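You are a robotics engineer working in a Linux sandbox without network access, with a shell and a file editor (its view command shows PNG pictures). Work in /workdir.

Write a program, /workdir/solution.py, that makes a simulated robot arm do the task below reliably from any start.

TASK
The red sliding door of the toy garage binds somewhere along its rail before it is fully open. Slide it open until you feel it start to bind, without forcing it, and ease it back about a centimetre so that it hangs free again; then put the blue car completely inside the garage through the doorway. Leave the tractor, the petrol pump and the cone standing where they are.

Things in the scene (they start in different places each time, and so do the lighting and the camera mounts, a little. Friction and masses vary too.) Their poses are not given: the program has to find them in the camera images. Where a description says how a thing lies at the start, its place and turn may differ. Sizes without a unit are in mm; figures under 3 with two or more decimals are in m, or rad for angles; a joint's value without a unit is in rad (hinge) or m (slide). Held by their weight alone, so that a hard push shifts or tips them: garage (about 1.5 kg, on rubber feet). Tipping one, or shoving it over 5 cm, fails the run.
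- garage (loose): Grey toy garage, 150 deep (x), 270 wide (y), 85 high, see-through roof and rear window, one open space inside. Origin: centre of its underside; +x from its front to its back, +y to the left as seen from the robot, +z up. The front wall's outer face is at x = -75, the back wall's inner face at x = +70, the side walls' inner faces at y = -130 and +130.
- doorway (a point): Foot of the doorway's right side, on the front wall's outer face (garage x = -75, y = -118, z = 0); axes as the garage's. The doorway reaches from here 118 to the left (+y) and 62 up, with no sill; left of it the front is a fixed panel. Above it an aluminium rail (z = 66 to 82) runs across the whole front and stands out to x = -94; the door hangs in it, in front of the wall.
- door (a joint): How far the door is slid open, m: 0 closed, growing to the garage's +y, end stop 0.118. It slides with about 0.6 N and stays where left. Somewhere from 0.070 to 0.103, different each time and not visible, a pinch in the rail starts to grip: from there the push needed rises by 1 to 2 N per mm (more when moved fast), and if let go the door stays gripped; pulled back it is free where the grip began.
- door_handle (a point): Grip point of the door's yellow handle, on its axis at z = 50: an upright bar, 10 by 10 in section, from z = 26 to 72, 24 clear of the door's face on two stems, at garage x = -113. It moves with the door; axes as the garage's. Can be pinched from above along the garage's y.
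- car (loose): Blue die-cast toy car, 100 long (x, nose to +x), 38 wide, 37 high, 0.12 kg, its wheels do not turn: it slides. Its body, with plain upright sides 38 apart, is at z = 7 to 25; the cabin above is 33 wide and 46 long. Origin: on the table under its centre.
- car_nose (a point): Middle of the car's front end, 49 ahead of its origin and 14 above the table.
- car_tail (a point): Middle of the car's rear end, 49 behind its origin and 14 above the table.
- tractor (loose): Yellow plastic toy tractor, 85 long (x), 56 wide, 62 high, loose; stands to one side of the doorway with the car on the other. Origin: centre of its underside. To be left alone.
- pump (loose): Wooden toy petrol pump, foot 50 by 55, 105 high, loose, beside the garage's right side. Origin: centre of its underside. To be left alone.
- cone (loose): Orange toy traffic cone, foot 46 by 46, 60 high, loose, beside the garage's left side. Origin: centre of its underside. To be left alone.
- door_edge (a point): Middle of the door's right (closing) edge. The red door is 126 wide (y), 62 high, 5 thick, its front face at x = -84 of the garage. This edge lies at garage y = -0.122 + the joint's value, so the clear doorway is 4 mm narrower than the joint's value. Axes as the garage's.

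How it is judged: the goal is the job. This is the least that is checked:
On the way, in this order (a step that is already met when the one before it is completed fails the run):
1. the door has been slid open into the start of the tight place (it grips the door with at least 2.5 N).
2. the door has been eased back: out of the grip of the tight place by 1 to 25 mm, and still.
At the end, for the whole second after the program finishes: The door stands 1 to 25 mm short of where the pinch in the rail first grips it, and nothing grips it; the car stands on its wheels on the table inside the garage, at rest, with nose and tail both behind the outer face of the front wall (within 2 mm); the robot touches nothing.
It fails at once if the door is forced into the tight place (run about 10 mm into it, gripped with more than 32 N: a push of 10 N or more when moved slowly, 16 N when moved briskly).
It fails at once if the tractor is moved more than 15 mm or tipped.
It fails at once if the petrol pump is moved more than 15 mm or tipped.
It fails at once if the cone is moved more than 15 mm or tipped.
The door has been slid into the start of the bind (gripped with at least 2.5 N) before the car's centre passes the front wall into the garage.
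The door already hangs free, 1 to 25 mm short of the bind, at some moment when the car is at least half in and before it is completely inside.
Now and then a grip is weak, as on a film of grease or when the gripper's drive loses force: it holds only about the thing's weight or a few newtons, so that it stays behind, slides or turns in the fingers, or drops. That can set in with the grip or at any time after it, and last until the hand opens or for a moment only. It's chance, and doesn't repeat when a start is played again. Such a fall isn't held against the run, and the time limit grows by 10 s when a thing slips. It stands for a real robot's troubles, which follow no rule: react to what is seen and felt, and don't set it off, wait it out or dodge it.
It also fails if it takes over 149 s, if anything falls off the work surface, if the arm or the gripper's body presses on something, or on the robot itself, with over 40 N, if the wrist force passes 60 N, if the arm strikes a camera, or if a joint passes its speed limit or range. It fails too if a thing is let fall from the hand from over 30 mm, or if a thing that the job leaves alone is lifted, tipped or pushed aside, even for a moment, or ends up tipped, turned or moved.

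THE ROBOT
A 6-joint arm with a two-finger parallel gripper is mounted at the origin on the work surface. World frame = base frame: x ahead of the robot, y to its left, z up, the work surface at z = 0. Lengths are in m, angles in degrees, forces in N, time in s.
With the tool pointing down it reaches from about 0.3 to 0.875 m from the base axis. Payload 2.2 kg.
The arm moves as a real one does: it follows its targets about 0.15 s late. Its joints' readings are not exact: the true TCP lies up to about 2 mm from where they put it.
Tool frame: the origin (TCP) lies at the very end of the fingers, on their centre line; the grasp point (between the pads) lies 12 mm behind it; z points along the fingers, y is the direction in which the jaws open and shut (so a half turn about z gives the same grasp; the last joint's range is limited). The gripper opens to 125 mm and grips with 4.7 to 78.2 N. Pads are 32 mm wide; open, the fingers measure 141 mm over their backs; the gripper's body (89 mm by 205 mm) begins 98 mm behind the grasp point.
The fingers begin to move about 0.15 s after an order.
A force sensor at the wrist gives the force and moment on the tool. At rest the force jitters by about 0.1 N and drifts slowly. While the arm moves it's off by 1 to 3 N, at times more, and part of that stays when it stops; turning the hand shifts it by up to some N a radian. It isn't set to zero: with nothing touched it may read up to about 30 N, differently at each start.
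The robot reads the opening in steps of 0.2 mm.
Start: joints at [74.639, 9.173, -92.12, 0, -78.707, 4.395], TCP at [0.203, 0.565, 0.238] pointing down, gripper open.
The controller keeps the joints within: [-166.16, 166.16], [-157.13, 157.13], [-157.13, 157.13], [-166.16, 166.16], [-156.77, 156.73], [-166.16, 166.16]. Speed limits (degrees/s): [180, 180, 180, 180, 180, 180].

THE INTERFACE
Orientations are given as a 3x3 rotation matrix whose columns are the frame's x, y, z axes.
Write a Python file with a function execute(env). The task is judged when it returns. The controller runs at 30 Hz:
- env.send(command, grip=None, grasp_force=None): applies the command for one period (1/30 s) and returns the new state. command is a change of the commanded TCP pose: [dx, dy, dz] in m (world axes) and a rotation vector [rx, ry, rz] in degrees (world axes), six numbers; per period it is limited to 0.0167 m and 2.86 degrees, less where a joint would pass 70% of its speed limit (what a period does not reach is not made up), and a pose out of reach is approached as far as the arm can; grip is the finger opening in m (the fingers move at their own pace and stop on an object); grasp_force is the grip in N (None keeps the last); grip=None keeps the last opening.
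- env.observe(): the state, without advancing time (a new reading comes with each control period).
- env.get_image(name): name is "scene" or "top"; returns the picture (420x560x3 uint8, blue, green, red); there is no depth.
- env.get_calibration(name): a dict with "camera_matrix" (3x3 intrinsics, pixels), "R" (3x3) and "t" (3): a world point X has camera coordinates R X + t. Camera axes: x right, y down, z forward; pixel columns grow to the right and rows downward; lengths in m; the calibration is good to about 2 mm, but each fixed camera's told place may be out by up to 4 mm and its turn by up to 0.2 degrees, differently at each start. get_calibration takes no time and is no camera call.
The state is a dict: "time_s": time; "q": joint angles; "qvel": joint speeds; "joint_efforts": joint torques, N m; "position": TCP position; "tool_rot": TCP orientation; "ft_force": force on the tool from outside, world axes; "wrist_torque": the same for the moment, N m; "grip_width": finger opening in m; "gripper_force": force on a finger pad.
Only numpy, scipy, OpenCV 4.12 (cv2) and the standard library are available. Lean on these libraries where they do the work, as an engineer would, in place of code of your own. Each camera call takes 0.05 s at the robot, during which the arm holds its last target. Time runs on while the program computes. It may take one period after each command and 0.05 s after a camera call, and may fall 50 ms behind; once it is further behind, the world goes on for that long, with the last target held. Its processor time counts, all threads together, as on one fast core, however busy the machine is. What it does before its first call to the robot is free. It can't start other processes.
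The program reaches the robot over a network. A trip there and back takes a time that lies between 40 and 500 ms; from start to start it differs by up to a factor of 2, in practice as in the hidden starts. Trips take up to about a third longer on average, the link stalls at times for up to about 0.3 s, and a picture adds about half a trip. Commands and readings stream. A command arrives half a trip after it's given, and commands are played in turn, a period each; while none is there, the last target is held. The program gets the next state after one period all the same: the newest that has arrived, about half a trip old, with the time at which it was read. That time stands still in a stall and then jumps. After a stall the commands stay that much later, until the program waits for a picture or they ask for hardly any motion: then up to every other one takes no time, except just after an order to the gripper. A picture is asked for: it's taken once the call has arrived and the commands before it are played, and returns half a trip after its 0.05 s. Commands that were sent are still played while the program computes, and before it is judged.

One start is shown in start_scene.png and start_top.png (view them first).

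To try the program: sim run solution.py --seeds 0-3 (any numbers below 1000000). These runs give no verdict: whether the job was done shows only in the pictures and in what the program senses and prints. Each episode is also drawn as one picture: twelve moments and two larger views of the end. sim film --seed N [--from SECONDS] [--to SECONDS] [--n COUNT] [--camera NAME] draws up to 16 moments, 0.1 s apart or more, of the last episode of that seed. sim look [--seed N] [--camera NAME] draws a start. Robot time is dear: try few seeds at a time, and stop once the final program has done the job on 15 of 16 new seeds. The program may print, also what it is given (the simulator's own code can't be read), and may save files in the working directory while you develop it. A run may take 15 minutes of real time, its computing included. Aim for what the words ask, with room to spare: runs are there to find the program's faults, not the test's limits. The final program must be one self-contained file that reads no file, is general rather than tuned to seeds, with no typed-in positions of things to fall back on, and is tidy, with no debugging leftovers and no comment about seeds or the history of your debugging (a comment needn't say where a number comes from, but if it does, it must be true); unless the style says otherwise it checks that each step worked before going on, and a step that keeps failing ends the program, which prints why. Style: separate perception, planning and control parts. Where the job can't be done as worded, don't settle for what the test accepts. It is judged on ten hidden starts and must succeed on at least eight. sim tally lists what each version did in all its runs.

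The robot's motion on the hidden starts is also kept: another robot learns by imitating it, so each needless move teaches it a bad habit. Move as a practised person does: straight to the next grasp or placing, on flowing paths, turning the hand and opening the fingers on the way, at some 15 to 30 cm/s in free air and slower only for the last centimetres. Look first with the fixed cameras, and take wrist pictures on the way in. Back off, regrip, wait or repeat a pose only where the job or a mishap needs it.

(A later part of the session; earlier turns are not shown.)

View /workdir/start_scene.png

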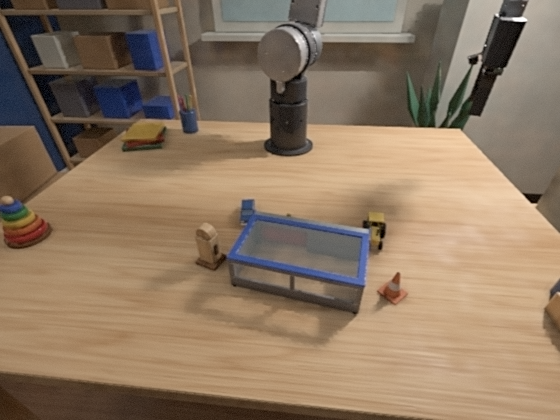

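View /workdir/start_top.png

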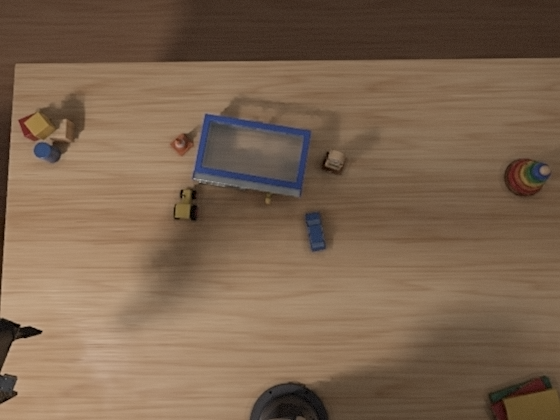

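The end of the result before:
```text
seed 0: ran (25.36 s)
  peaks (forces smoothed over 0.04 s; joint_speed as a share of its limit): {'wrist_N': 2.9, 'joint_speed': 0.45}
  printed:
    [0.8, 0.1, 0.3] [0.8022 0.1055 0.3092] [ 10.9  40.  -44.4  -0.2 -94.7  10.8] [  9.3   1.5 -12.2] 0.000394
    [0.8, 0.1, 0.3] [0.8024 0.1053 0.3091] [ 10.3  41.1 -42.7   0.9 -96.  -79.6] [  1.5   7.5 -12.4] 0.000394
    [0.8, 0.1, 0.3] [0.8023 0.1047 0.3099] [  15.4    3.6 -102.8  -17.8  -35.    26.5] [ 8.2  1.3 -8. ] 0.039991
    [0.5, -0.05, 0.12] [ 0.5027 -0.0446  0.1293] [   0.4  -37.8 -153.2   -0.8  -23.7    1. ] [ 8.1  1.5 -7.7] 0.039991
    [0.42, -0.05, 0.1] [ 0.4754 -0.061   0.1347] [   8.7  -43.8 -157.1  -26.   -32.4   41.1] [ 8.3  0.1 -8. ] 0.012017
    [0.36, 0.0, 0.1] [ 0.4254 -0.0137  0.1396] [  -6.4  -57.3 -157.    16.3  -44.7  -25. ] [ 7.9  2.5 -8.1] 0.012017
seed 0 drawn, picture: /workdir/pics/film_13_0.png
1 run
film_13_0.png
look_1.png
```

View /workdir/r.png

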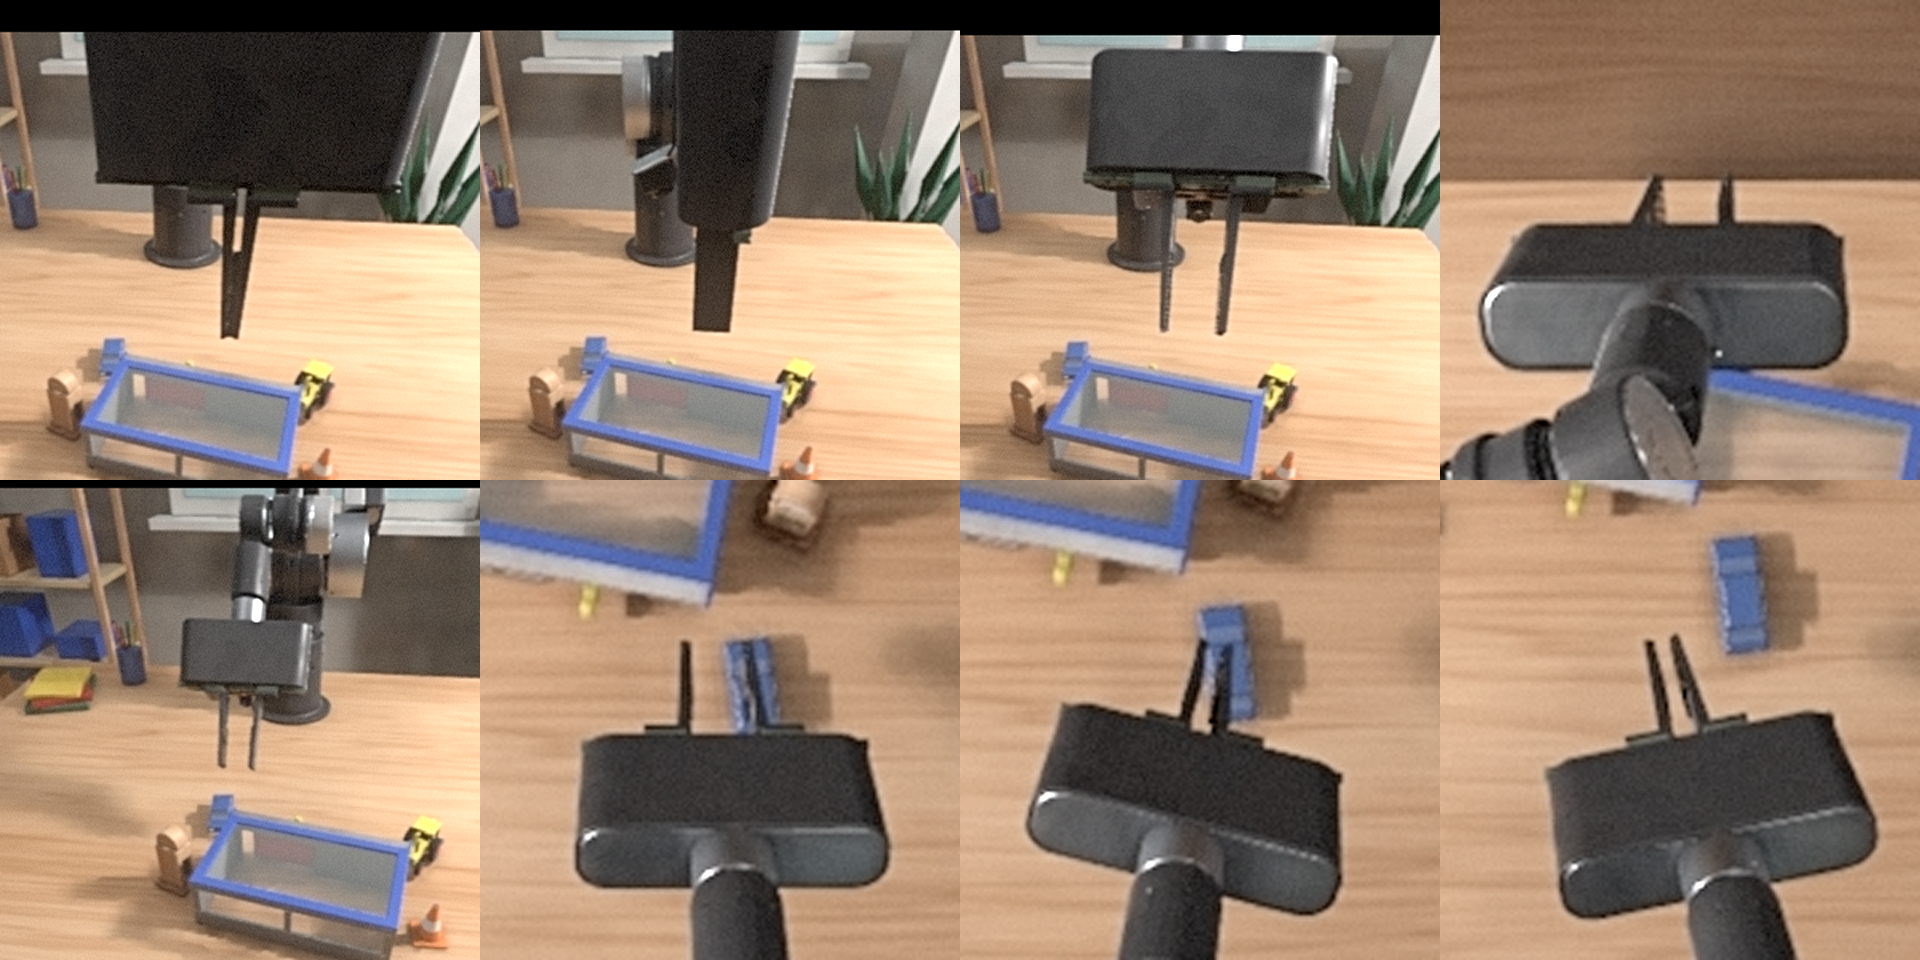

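```bash
cd /workdir; cat > kin.py <<'E'
import pickle,numpy as np
from scipy.spatial.transform import Rotation as Ro
from scipy.optimize import least_squares
log,pics=pickle.load(open('survey.pkl','rb'))
S=[l[0] for l in log][::6]
import itertools
Q=np.radians([s['q'] for s in S]);P=np.array([s['position'] for s in S]);RR=np.array([s['tool_rot'] for s in S])
best=[]
for sg in itertools.product((1,-1),repeat=5):
    R=Ro.from_euler('z',Q[:,0]);Rs=[R]
    for i,a in enumerate('yyzyz'):
        R=R*Ro.from_euler(a,sg[i]*Q[:,i+1]);Rs.append(R)
    D=R.inv()*Ro.from_matrix(RR); e=(D*D.mean().inv()).magnitude().max()
    best.append((e,sg,D.mean().as_matrix().round(3),Rs))
best.sort(key=lambda b:b[0]); print(best[0][:3])
Rs=best[0][3]
cols=[np.tile([0,0,1.],(len(S),1))];names=['z0']
for i,ax in ((0,0),(0,1),(1,0),(1,2),(2,0),(3,2),(3,1),(4,0),(5,2),(5,0),(5,1)):
    cols.append(Rs[i].as_matrix()[:,:,ax]);names.append((i,ax))
A=np.stack(cols,-1).reshape(-1,len(cols));x=np.linalg.lstsq(A,P.ravel(),rcond=None)[0]
print(list(zip(names,x.round(4))),np.abs(A@x-P.ravel()).max())
for l in log[:12]: print(l[0]['time_s'],l[0]['position'].round(4),l[1].round(4))
import cv2
ims=[]
for k in (1,2):
    n,im,c,s=pics[k]; ims.append(cv2.resize(cv2.convertScaleAbs(im[0:260,160:420],alpha=1.8),None,fx=3.5,fy=3.5,interpolation=cv2.INTER_CUBIC))
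    T=s['tool_rot']
    for x in (-.016,.016,-.0445,.0445,-.07,-.09):
      for z in (0,-.11,-.13,-.15):
        p=c['camera_matrix']@(c['R']@(s['position']+T@[x,0,z])+c['t']); u=((p[:2]/p[2]-[160,0]+.5)*3.5).astype(int); cv2.circle(ims[-1],tuple(map(int,u)),3,(0,0,255),-1)
cv2.imwrite('r.png',np.hstack(ims))
E
python3 kin.py
```

View /workdir/r.png

View /workdir/pics/film_13_0.png

```text
(np.float64(8.369314085341056e-16), (1, -1, 1, -1, 1), array([[-1., -0., -0.],
       [ 0., -1.,  0.],
       [-0., -0.,  1.]]))
[('z0', np.float64(0.3396)), ((0, 0), np.float64(0.0)), ((0, 1), np.float64(0.0159)), ((1, 0), np.float64(0.0)), ((1, 2), np.float64(0.4041)), ((2, 0), np.float64(-0.0)), ((3, 2), np.float64(0.5444)), ((3, 1), np.float64(-0.0618)), ((4, 0), np.float64(-0.0)), ((5, 2), np.float64(0.3934)), ((5, 0), np.float64(0.0)), ((5, 1), np.float64(-0.0))] 2.55351295663786e-15
0.0 [0.2004 0.5595 0.2294] [0.2004 0.5594 0.2294]
0.0 [0.2004 0.5595 0.2294] [0.2004 0.5594 0.2294]
0.0 [0.2004 0.5595 0.2294] [0.2005 0.5593 0.2294]
0.0 [0.2004 0.5595 0.2294] [0.2007 0.5592 0.2295]
0.0 [0.2004 0.5595 0.2294] [0.201  0.559  0.2295]
0.0 [0.2004 0.5595 0.2294] [0.2014 0.5587 0.2295]
0.025 [0.2003 0.5592 0.2291] [0.202  0.5582 0.2296]
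0.0583 [0.2003 0.559  0.2288] [0.2027 0.5576 0.2297]
0.0917 [0.2003 0.5591 0.2289] [0.2037 0.5569 0.2298]
0.15 [0.2004 0.5594 0.2294] [0.2048 0.556  0.2299]
0.1833 [0.2004 0.5594 0.2294] [0.2062 0.555  0.2301]
0.2083 [0.2004 0.5593 0.2292] [0.2078 0.5537 0.2303]
```

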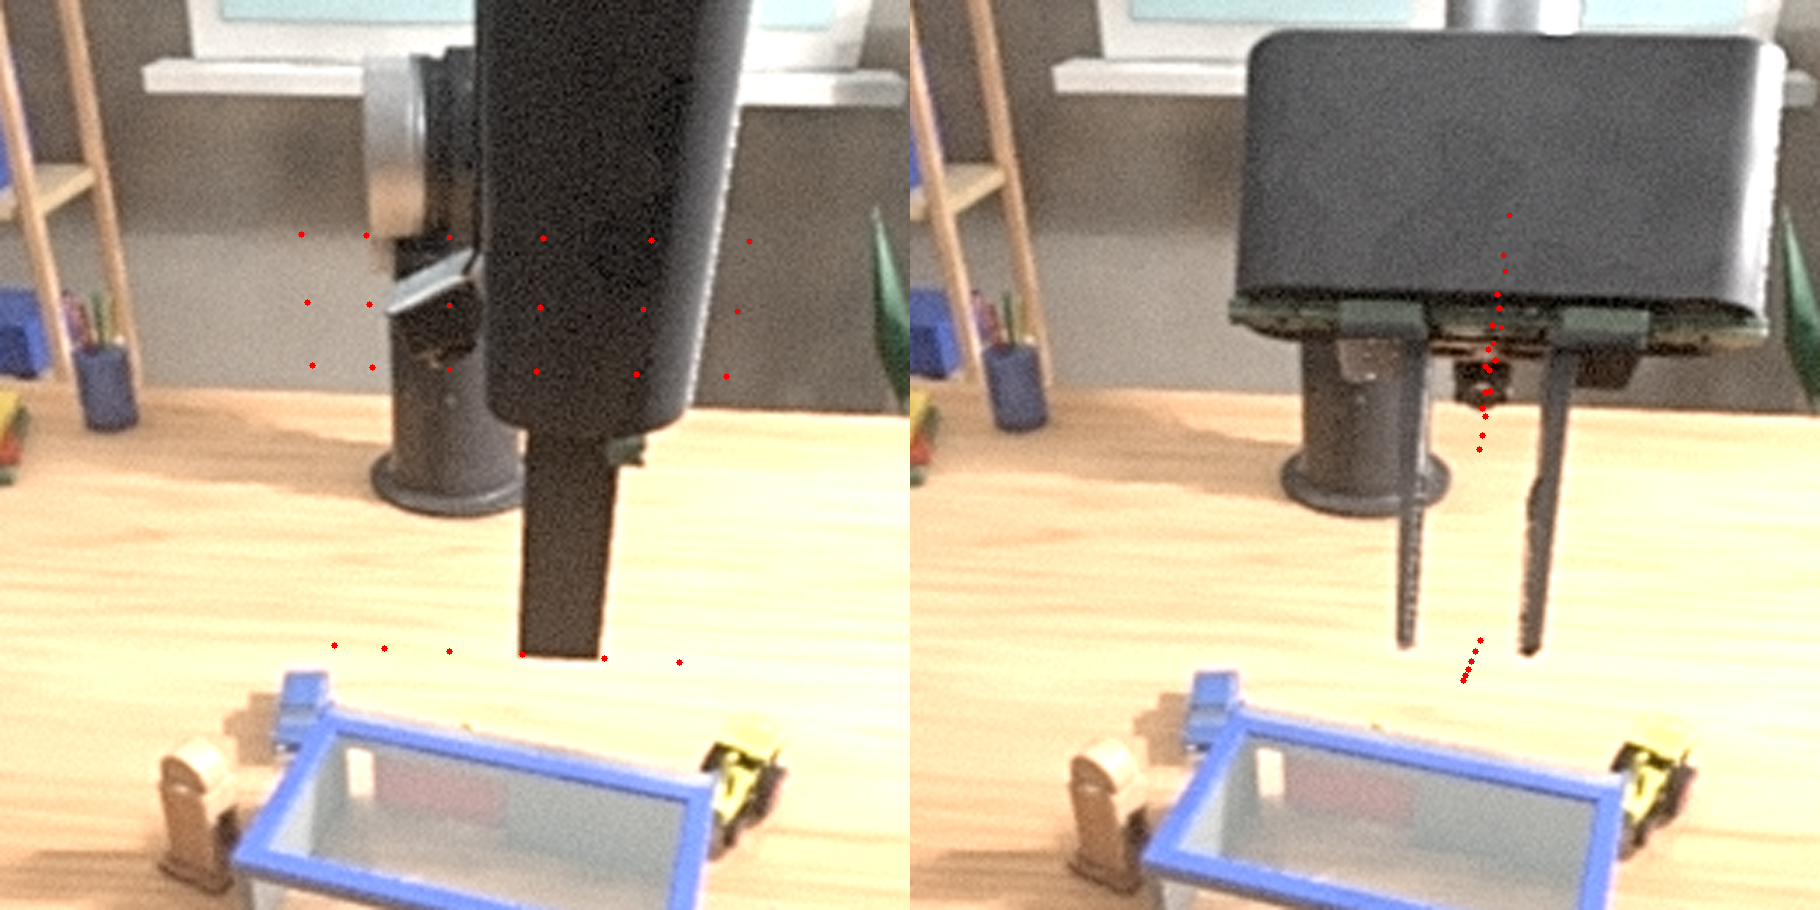

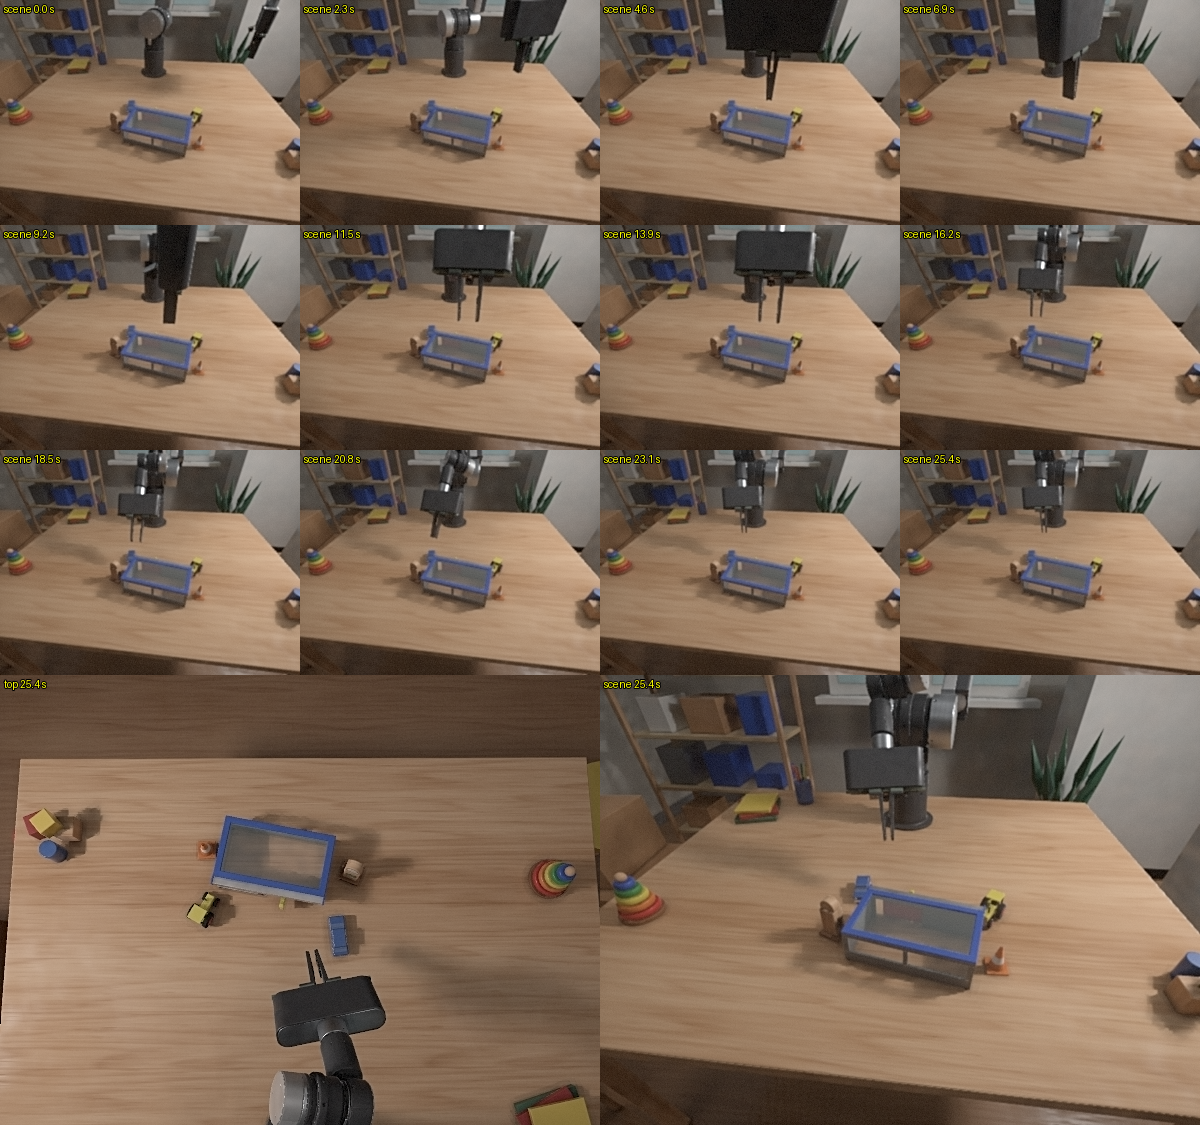

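```bash
cd /workdir; cat > p0.py <<'E'
import pickle,cv2,numpy as np
log,pics=pickle.load(open('survey.pkl','rb'))
for l in log[12:140:6]: print(round(l[0]['time_s'],2),l[0]['position'].round(4),l[1].round(4),l[0]['ft_force'].round(1),l[0]['grip_width'])
ims=[]
for k in (0,1,6,8):
    d=pickle.load(open(f'data/{k}.pkl','rb'))
    im=d['top'][0].astype('f4'); b,g,r=cv2.split(im); s=b+g+r+30
    bl=(b-r)/s; ye=(g-b)/s; gr=(g-r)/s
    ims.append(np.hstack([cv2.resize(np.clip(f[70:300,130:430],0,1)*255,None,fx=1.6,fy=1.6) for f in (bl*1.5+.5,ye*3,gr*5+.6,(2*g-r-b)/s*4+.2)]))
cv2.imwrite('r.png',np.vstack(ims))
E
python3 p0.py
```

View /workdir/r.png

```text
0.24 [0.2003 0.5591 0.229 ] [0.2097 0.5523 0.2305] [  3.7   7.  -13.1] 0.12509499999999998
0.42 [0.2004 0.5592 0.2291] [0.2269 0.5391 0.2325] [  3.4   7.  -12.7] 0.11741199999999999
0.62 [0.2037 0.56   0.2338] [0.2551 0.5175 0.2359] [  3.3   7.6 -12.6] 0.06560099999999999
0.82 [0.2152 0.5562 0.2404] [0.2944 0.4874 0.2405] [  2.8   7.3 -11.8] 0.009061999999999999
1.05 [0.238  0.5381 0.2428] [0.3436 0.4497 0.2463] [  3.7   7.7 -12.3] 0.000394
1.22 [0.2638 0.5184 0.2459] [0.4007 0.406  0.253 ] [  5.3   7.9 -13.6] 0.000394
1.45 [0.3123 0.4814 0.2519] [0.4628 0.3584 0.2603] [  4.7   5.5 -12.6] 0.000394
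1.66 [0.3655 0.439  0.2568] [0.5269 0.3092 0.2679] [  6.2   6.4 -12. ] 0.000394
1.82 [0.4119 0.4039 0.2634] [0.5896 0.2612 0.2752] [  5.9   6.9 -13.5] 0.000394
2.01 [0.4714 0.358  0.2702] [0.6477 0.2167 0.2821] [  8.2   4.7 -12.3] 0.000394
2.21 [0.5351 0.3091 0.2774] [0.6984 0.1778 0.288 ] [  5.6   4.4 -12.2] 0.000394
2.44 [0.607  0.2535 0.2854] [0.7394 0.1464 0.2929] [  8.6   5.4 -14. ] 0.000394
2.66 [0.6626 0.2088 0.2905] [0.7695 0.1234 0.2964] [  8.4   1.7 -13.3] 0.000394
2.83 [0.7007 0.1808 0.2958] [0.7885 0.1088 0.2986] [  9.7   3.4 -12.2] 0.000394
3.03 [0.741  0.1495 0.2993] [0.7976 0.1018 0.2997] [ 10.2   0.9 -10.5] 0.000394
3.22 [0.7687 0.1279 0.3018] [0.8 0.1 0.3] [  9.3   0.4 -11.7] 0.000394
3.42 [0.789  0.1121 0.3037] [0.8 0.1 0.3] [  9.3   1.2 -12. ] 0.000394
3.64 [0.7993 0.1056 0.3065] [0.8 0.1 0.3] [  9.2   1.1 -13.3] 0.000394
3.83 [0.8019 0.1053 0.3089] [0.8 0.1 0.3] [  9.5   1.3 -12.3] 0.000394
4.04 [0.8022 0.1056 0.3092] [0.8 0.1 0.3] [  9.4   1.5 -12.4] 0.000394
4.92 [0.8024 0.1052 0.3091] [0.8 0.1 0.3] [  9.5   1.6 -12.5] 0.000394
5.13 [0.8024 0.1052 0.3091] [0.8 0.1 0.3] [  9.3   1.4 -12.5] 0.000394
[ WARN:0@0.055] global loadsave.cpp:1063 imwrite_ Unsupported depth image for selected encoder is fallbacked to CV_8U.
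```

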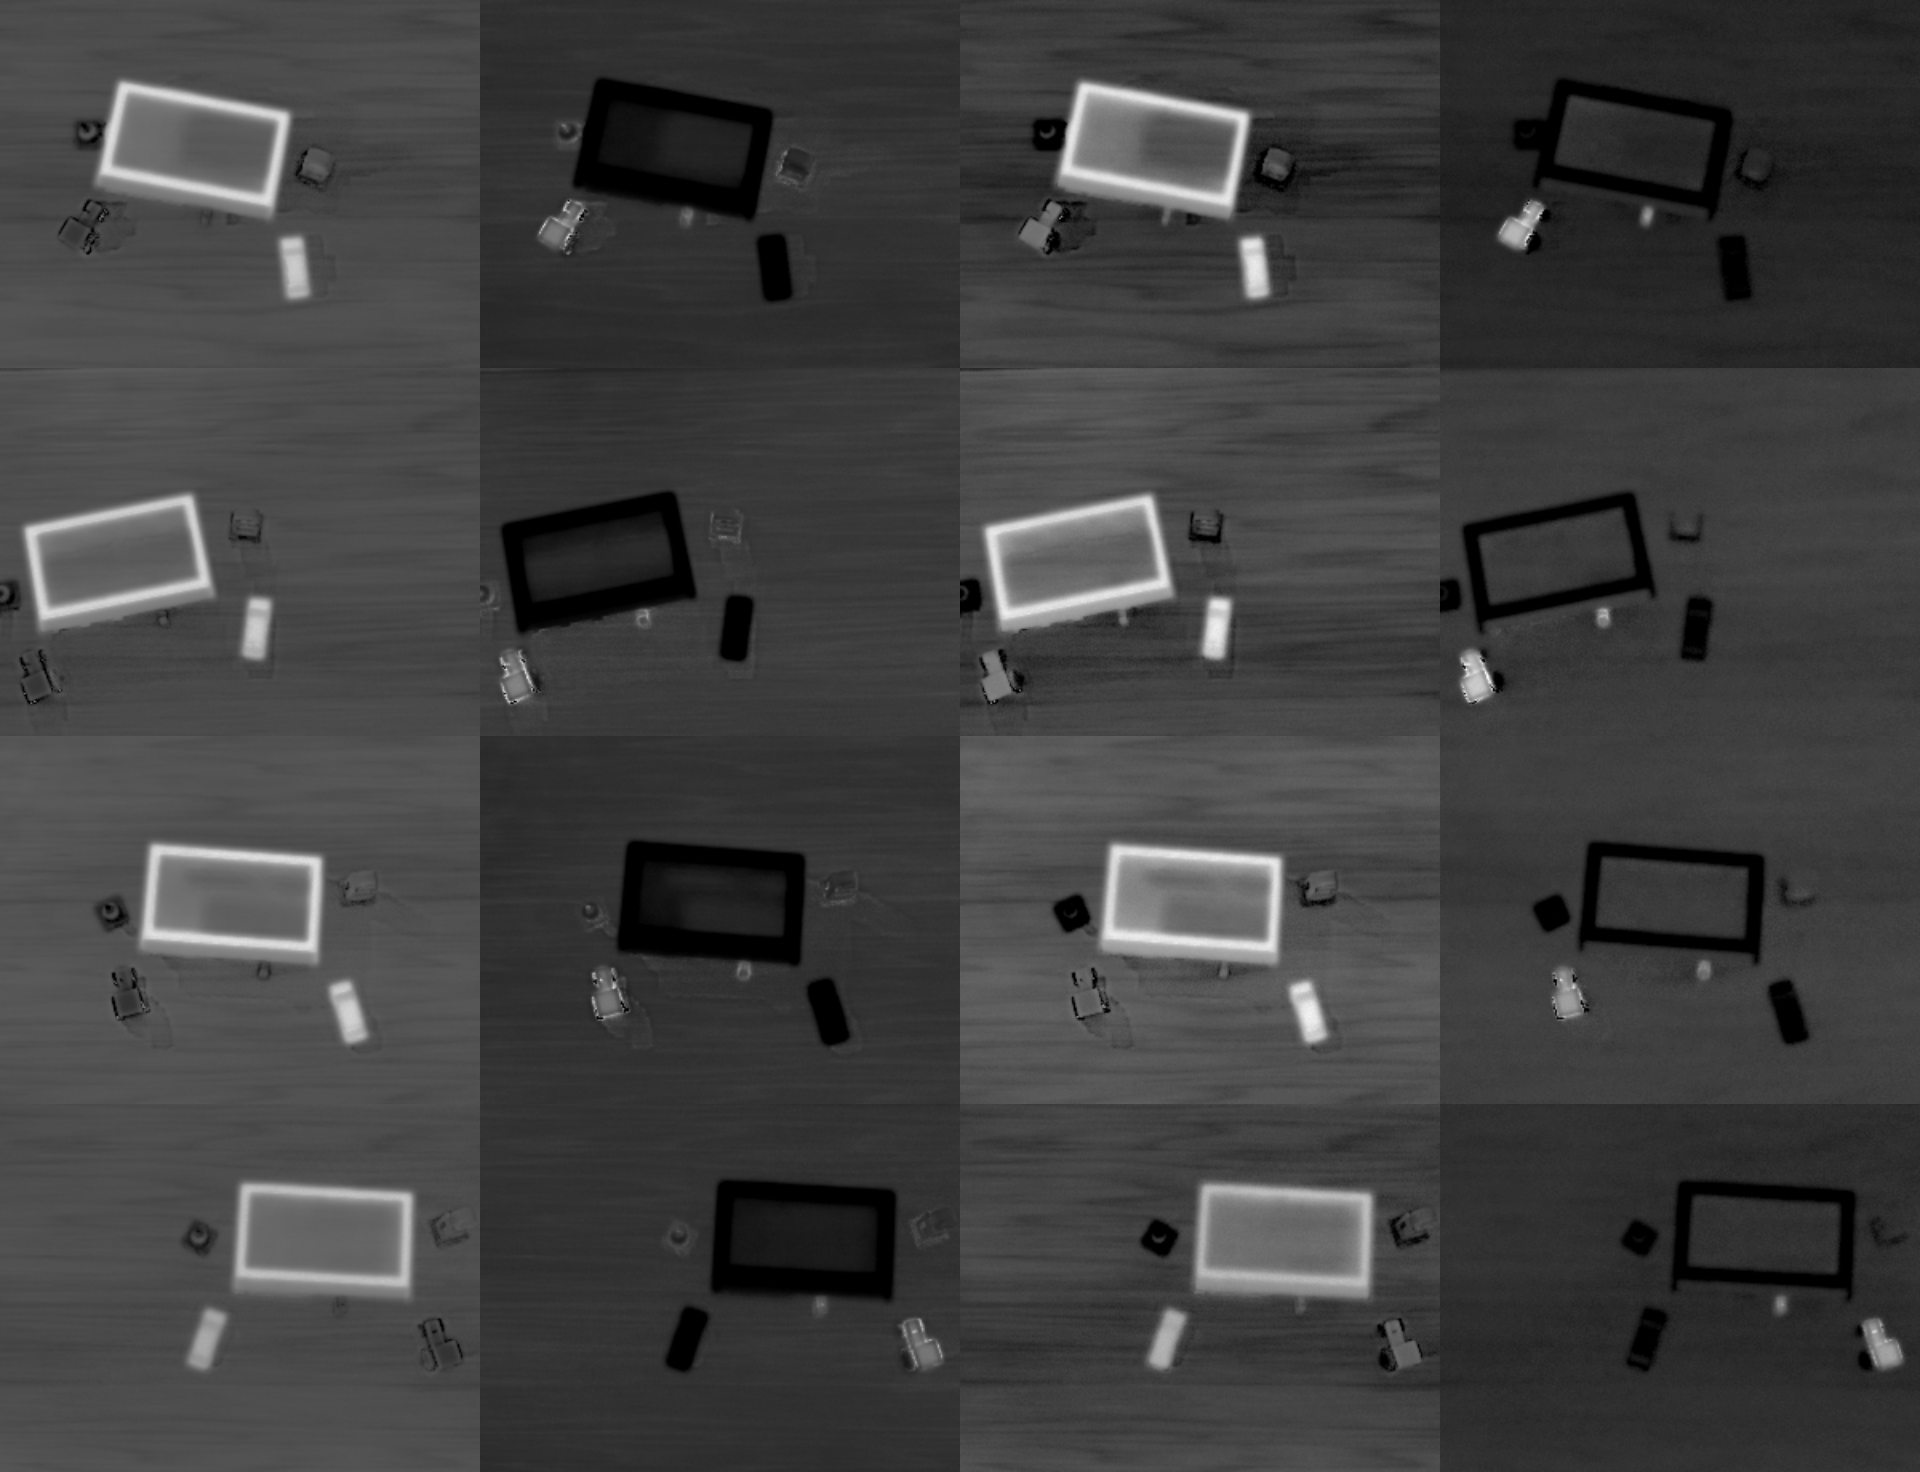

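```bash
cd /workdir; cat > p1.py <<'E'
import pickle,cv2,numpy as np,time
from scipy.optimize import least_squares
from scipy.special import expit
def back(c,uv,z):
    o=-c['R'].T@c['t']; d=np.c_[uv,np.ones(len(uv))]@np.linalg.inv(c['camera_matrix']).T@c['R']
    return (o+d*((z-o[2])/d[:,2])[:,None])[:,:2]
def loc(p,P):
    c,s=np.cos(p[2]),np.sin(p[2]); return (P-p[:2])@np.array([[c,-s],[s,c]])
def box(L,x0,x1,y0,y1,b):
    return (expit((L[:,0]-x0)/b)-expit((L[:,0]-x1)/b))*(expit((L[:,1]-y0)/b)-expit((L[:,1]-y1)/b))
def fit(f,y,p):
    def r(p):
        A=np.column_stack([np.ones(len(y))]+f(p)); return A@np.linalg.lstsq(A,y,rcond=None)[0]-y
    s=least_squares(r,p,x_scale=.001); return s.x,1-s.fun.var()/y.var()
for k in range(12):
  d=pickle.load(open(f'data/{k}.pkl','rb')); out=[]
  for cam in ('top',):
    c=d['c'+cam]
    im=d[cam][0].astype('f4'); b,g,r=cv2.split(im); s=b+g+r+30
    bl=(b-r)/s; ye=(2*g-r-b)/s
    n,lab,st,cen=cv2.connectedComponentsWithStats((bl>.12).astype('u1'))
    V,U=np.mgrid[:420,:560];UV=np.c_[U.ravel(),V.ravel()]
    for i in range(1,n):
        if st[i,4]<150: continue
        m=(lab==i); big=st[i,4]>1200; z=.085 if big else .022
        P=back(c,UV[m.ravel()],z); (cx,cy),(w,h),a=cv2.minAreaRect(P.astype('f4')*1000)
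        if big==(w>h): a+=90;w,h=h,w
        a=np.radians((a+90)%180-90)
        if not big and w<80: continue
        m=cv2.dilate(m.astype('u1'),np.ones((9,9)))>0; P=back(c,UV[m.ravel()],z); y=(b-r)[m]/ (1 if 0 else s[m])
        if big:
            def f(p):
                L=loc(p,P); X,Y,x,yy,B=p[3:]; return [box(L,-X,X,-Y,Y,B),box(L,-x,x,-yy,yy,B),box(L,-.094,-X,-Y,Y,B)]
            p,q=fit(f,y,[cx/1e3,cy/1e3,a,.075,.135,.06,.12,.002]); G=p
            Pa=back(c,UV,.066); L=loc(p,Pa); mm=(abs(L[:,0]+.118)<.02)&(abs(L[:,1]+.04)<.04)
            L=L[mm]; yv=ye.ravel()[mm]; y0=L[np.argmax(yv),1]
            h,hq=fit(lambda p:[box(L,p[0],-.09,p[1]-.005,p[1]+.005,p[2])],yv,[-.118,y0,.002])
            print(k,'G',(p*1e3).round(1),round(q,3),'H',(h*1e3).round(1),round(hq,2))
        else:
            def f(p):
                L=loc(p,P); X,Y,B=p[3:]; return [box(L,-X,X,-Y,Y,B)]
            p,q=fit(f,y,[cx/1e3,cy/1e3,a,.05,.019,.002]); C=p;Cq=q
  print('     car',(C*1e3).round(1),round(Cq,3),'rel',(loc(G,C[None,:2])*1e3).round(),np.degrees(C[2]-G[2]).round())
E
python3 p1.py
```

```text
0 G [ 668.6   74.  -195.    75.9  136.3   59.2  119.7    2.8] 0.976 H [-118.2  -38.8    3.4] 0.97
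Traceback (most recent call last):
  File "/workdir/p1.py", line 43, in <module>
    print('     car',(C*1e3).round(1),round(Cq,3),'rel',(loc(G,C[None,:2])*1e3).round(),np.degrees(C[2]-G[2]).round())
                      ^
NameError: name 'C' is not defined. Did you mean: 'c'?
```

```bash
cd /workdir; sed -i 's/bl>.12/bl>.10/; s/big=st\[i,4\]>1200/big=st[i,2]>70/; s/if not big and w<80: continue/if not big and not (w>80 and 30<h<55): continue/' p1.py; python3 p1.py; python3 -c "
import pickle,numpy as np,cv2
d=pickle.load(open('data/0.pkl','rb'));b,g,r=cv2.split(d['top'][0].astype('f4'));bl=(b-r)/(b+g+r+30)
print(cv2.connectedComponentsWithStats((bl>.1).astype('u1'))[2])"
```

```text
0 G [ 668.6   74.  -195.    75.9  136.3   59.2  119.6    2.8] 0.976 H [-118.2  -38.8    3.4] 0.97
     car [481.  -81.1 106.5  48.8  18.6   3.2] 0.972 rel [[-154. -188.]] 17.0
1 G [600.3 208.9 179.5  75.4 135.2  59.5 119.4   2.7] 0.979 H [-117.1  -52.1    4.2] 0.9
     car [481.  -81.1 106.5  48.8  18.6   3.2] 0.972 rel [[-169. -264.]] -4.0
2 G [ 7.055e+02  5.000e-01 -1.715e+02  7.560e+01  1.354e+02  5.910e+01
  1.195e+02  2.700e+00] 0.975 H [-119.4  -42.8    3.3] 0.94
     car [481.  -81.1 106.5  48.8  18.6   3.2] 0.972 rel [[-207. -119.]] 16.0
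3 G [680.4 -62.   30.   75.3 135.4  60.  120.4   2.6] 0.975 H [-115.7  -55.7    4.1] 0.92
     car [ 516.    98.1 -243.    48.4   18.     3. ] 0.974 rel [[-160.  165.]] -16.0
4 G [ 581.  -134.7 -164.    75.6  135.8   59.9  120.     2.7] 0.979 H [-117.1  -42.     4.3] 0.95
     car [ 516.    98.1 -243.    48.4   18.     3. ] 0.974 rel [[-102.  219.]] -5.0
5 G [ 693.7   69.5 -106.8   76.   136.1   59.   119.5    2.8] 0.979 H [-119.5  -51.     3.3] 0.97
     car [ 550.4  244.1 -136.9   49.3   19.5    3.1] 0.976 rel [[-161.  158.]] -2.0
6 G [630.1  19.3 -90.   75.5 135.3  59.6 119.7   2.5] 0.973 H [-120.2  -56.9    4.3] 0.85
     car [ 454.6 -163.8  262.4   49.1   19.1    3.1] 0.957 rel [[-158. -198.]] 20.0
[[     0      0    560    420 232489]
 [   192    122    118     77   1988]
 [    24    146     17     14    185]
 [   525    168     16     16    141]
 [   306    219     15     36    397]]
Traceback (most recent call last):
  File "/workdir/p1.py", line 36, in <module>
    L=L[mm]; yv=ye.ravel()[mm]; y0=L[np.argmax(yv),1]
                                     ~~~~~~~~~^^^^
ValueError: attempt to get argmax of an empty sequence
```

```bash
cd /workdir; python3 -c "
import pickle,numpy as np,cv2
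ims=[]
for k in range(12):
  d=pickle.load(open(f'data/{k}.pkl','rb'));b,g,r=cv2.split(d['top'][0].astype('f4'));bl=(b-r)/(b+g+r+30)
  ims.append((bl>.1)*160+(bl>0)*95)
  print(cv2.connectedComponentsWithStats((bl>.1).astype('u1'))[2][1:].tolist(),np.median(bl[100:300,100:400]).round(2))
cv2.imwrite('r.png',np.vstack([np.hstack(ims[i*4:i*4+4]) for i in range(3)]).astype('u1'))"
```

View /workdir/r.png

```text
[[192, 122, 118, 77, 1988], [24, 146, 17, 14, 185], [525, 168, 16, 16, 141], [306, 219, 15, 36, 397]] -0.13
[[146, 150, 115, 78, 1803], [31, 153, 17, 15, 185], [523, 167, 13, 15, 116], [283, 215, 15, 35, 371]] -0.14
[[233, 111, 113, 74, 1768], [43, 148, 16, 11, 124], [530, 178, 15, 15, 127], [346, 204, 15, 35, 374]] -0.13
[[265, 120, 108, 59, 1724], [45, 136, 15, 11, 121], [536, 170, 15, 15, 114], [245, 197, 19, 36, 397]] -0.13
[[32, 144, 8, 5, 15], [44, 149, 1, 1, 1], [279, 159, 115, 77, 1833], [519, 176, 14, 14, 111], [393, 259, 12, 35, 325]] -0.14
[[208, 113, 114, 72, 2024], [41, 141, 17, 13, 164], [537, 176, 16, 16, 153], [189, 189, 17, 35, 408]] -0.14
[[219, 138, 112, 68, 1948], [27, 145, 23, 17, 255], [522, 166, 15, 15, 126], [337, 224, 21, 37, 421]] -0.12
[[0, 0, 560, 52, 24064], [217, 41, 1, 2, 2], [234, 40, 1, 1, 1], [276, 41, 1, 1, 1], [211, 43, 2, 2, 2], [214, 43, 1, 1, 1], [256, 42, 1, 1, 1], [282, 42, 2, 1, 2], [286, 44, 2, 2, 2], [291, 45, 1, 1, 1], [344, 45, 1, 2, 2], [349, 45, 1, 1, 1], [358, 44, 1, 1, 1], [371, 44, 1, 1, 1], [422, 44, 2, 2, 3], [298, 46, 1, 1, 1], [306, 46, 2, 1, 2], [309, 47, 1, 1, 1], [319, 47, 1, 1, 1], [327, 47, 3, 2, 3], [413, 47, 2, 2, 2], [421, 46, 1, 1, 1], [428, 47, 1, 1, 1], [535, 46, 1, 1, 1], [542, 47, 1, 1, 1], [352, 48, 1, 1, 1], [411, 48, 1, 1, 1], [418, 48, 2, 2, 2], [437, 49, 1, 1, 1], [439, 49, 1, 1, 1], [467, 49, 1, 1, 1], [470, 49, 1, 1, 1], [484, 49, 1, 1, 1], [494, 49, 1, 1, 1], [526, 49, 1, 1, 1], [534, 49, 1, 1, 1], [536, 48, 1, 1, 1], [544, 49, 1, 1, 1], [554, 49, 1, 1, 1], [557, 48, 2, 1, 2], [452, 50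, 1, 1, 1], [480, 51, 1, 1, 1], [496, 51, 1, 1, 1], [499, 50, 1, 1, 1], [504, 51, 3, 2, 3], [514, 51, 1, 1, 1], [548, 51, 1, 1, 1], [559, 51, 1, 1, 1], [501, 52, 2, 2, 2], [509, 53, 1, 1, 1], [469, 54, 1, 1, 1], [524, 54, 1, 1, 1], [25, 139, 17, 13, 165], [196, 153, 113, 68, 1789], [520, 178, 14, 15, 113], [190, 241, 13, 35, 368]] -0.13
[[278, 121, 109, 63, 1441], [28, 147, 15, 14, 159], [527, 177, 11, 14, 78], [254, 213, 7, 13, 55]] -0.13
[[233, 123, 112, 70, 1608], [46, 161, 2, 3, 3], [522, 167, 14, 14, 107], [231, 212, 13, 35, 362]] -0.14
[[270, 117, 113, 74, 1810], [30, 132, 16, 13, 159], [519, 171, 15, 15, 126], [247, 186, 13, 29, 256], [254, 217, 5, 2, 8]] -0.14
[[258, 119, 114, 75, 1870], [56, 159, 1, 2, 2], [530, 169, 15, 16, 134], [372, 218, 13, 35, 366]] -0.14
```

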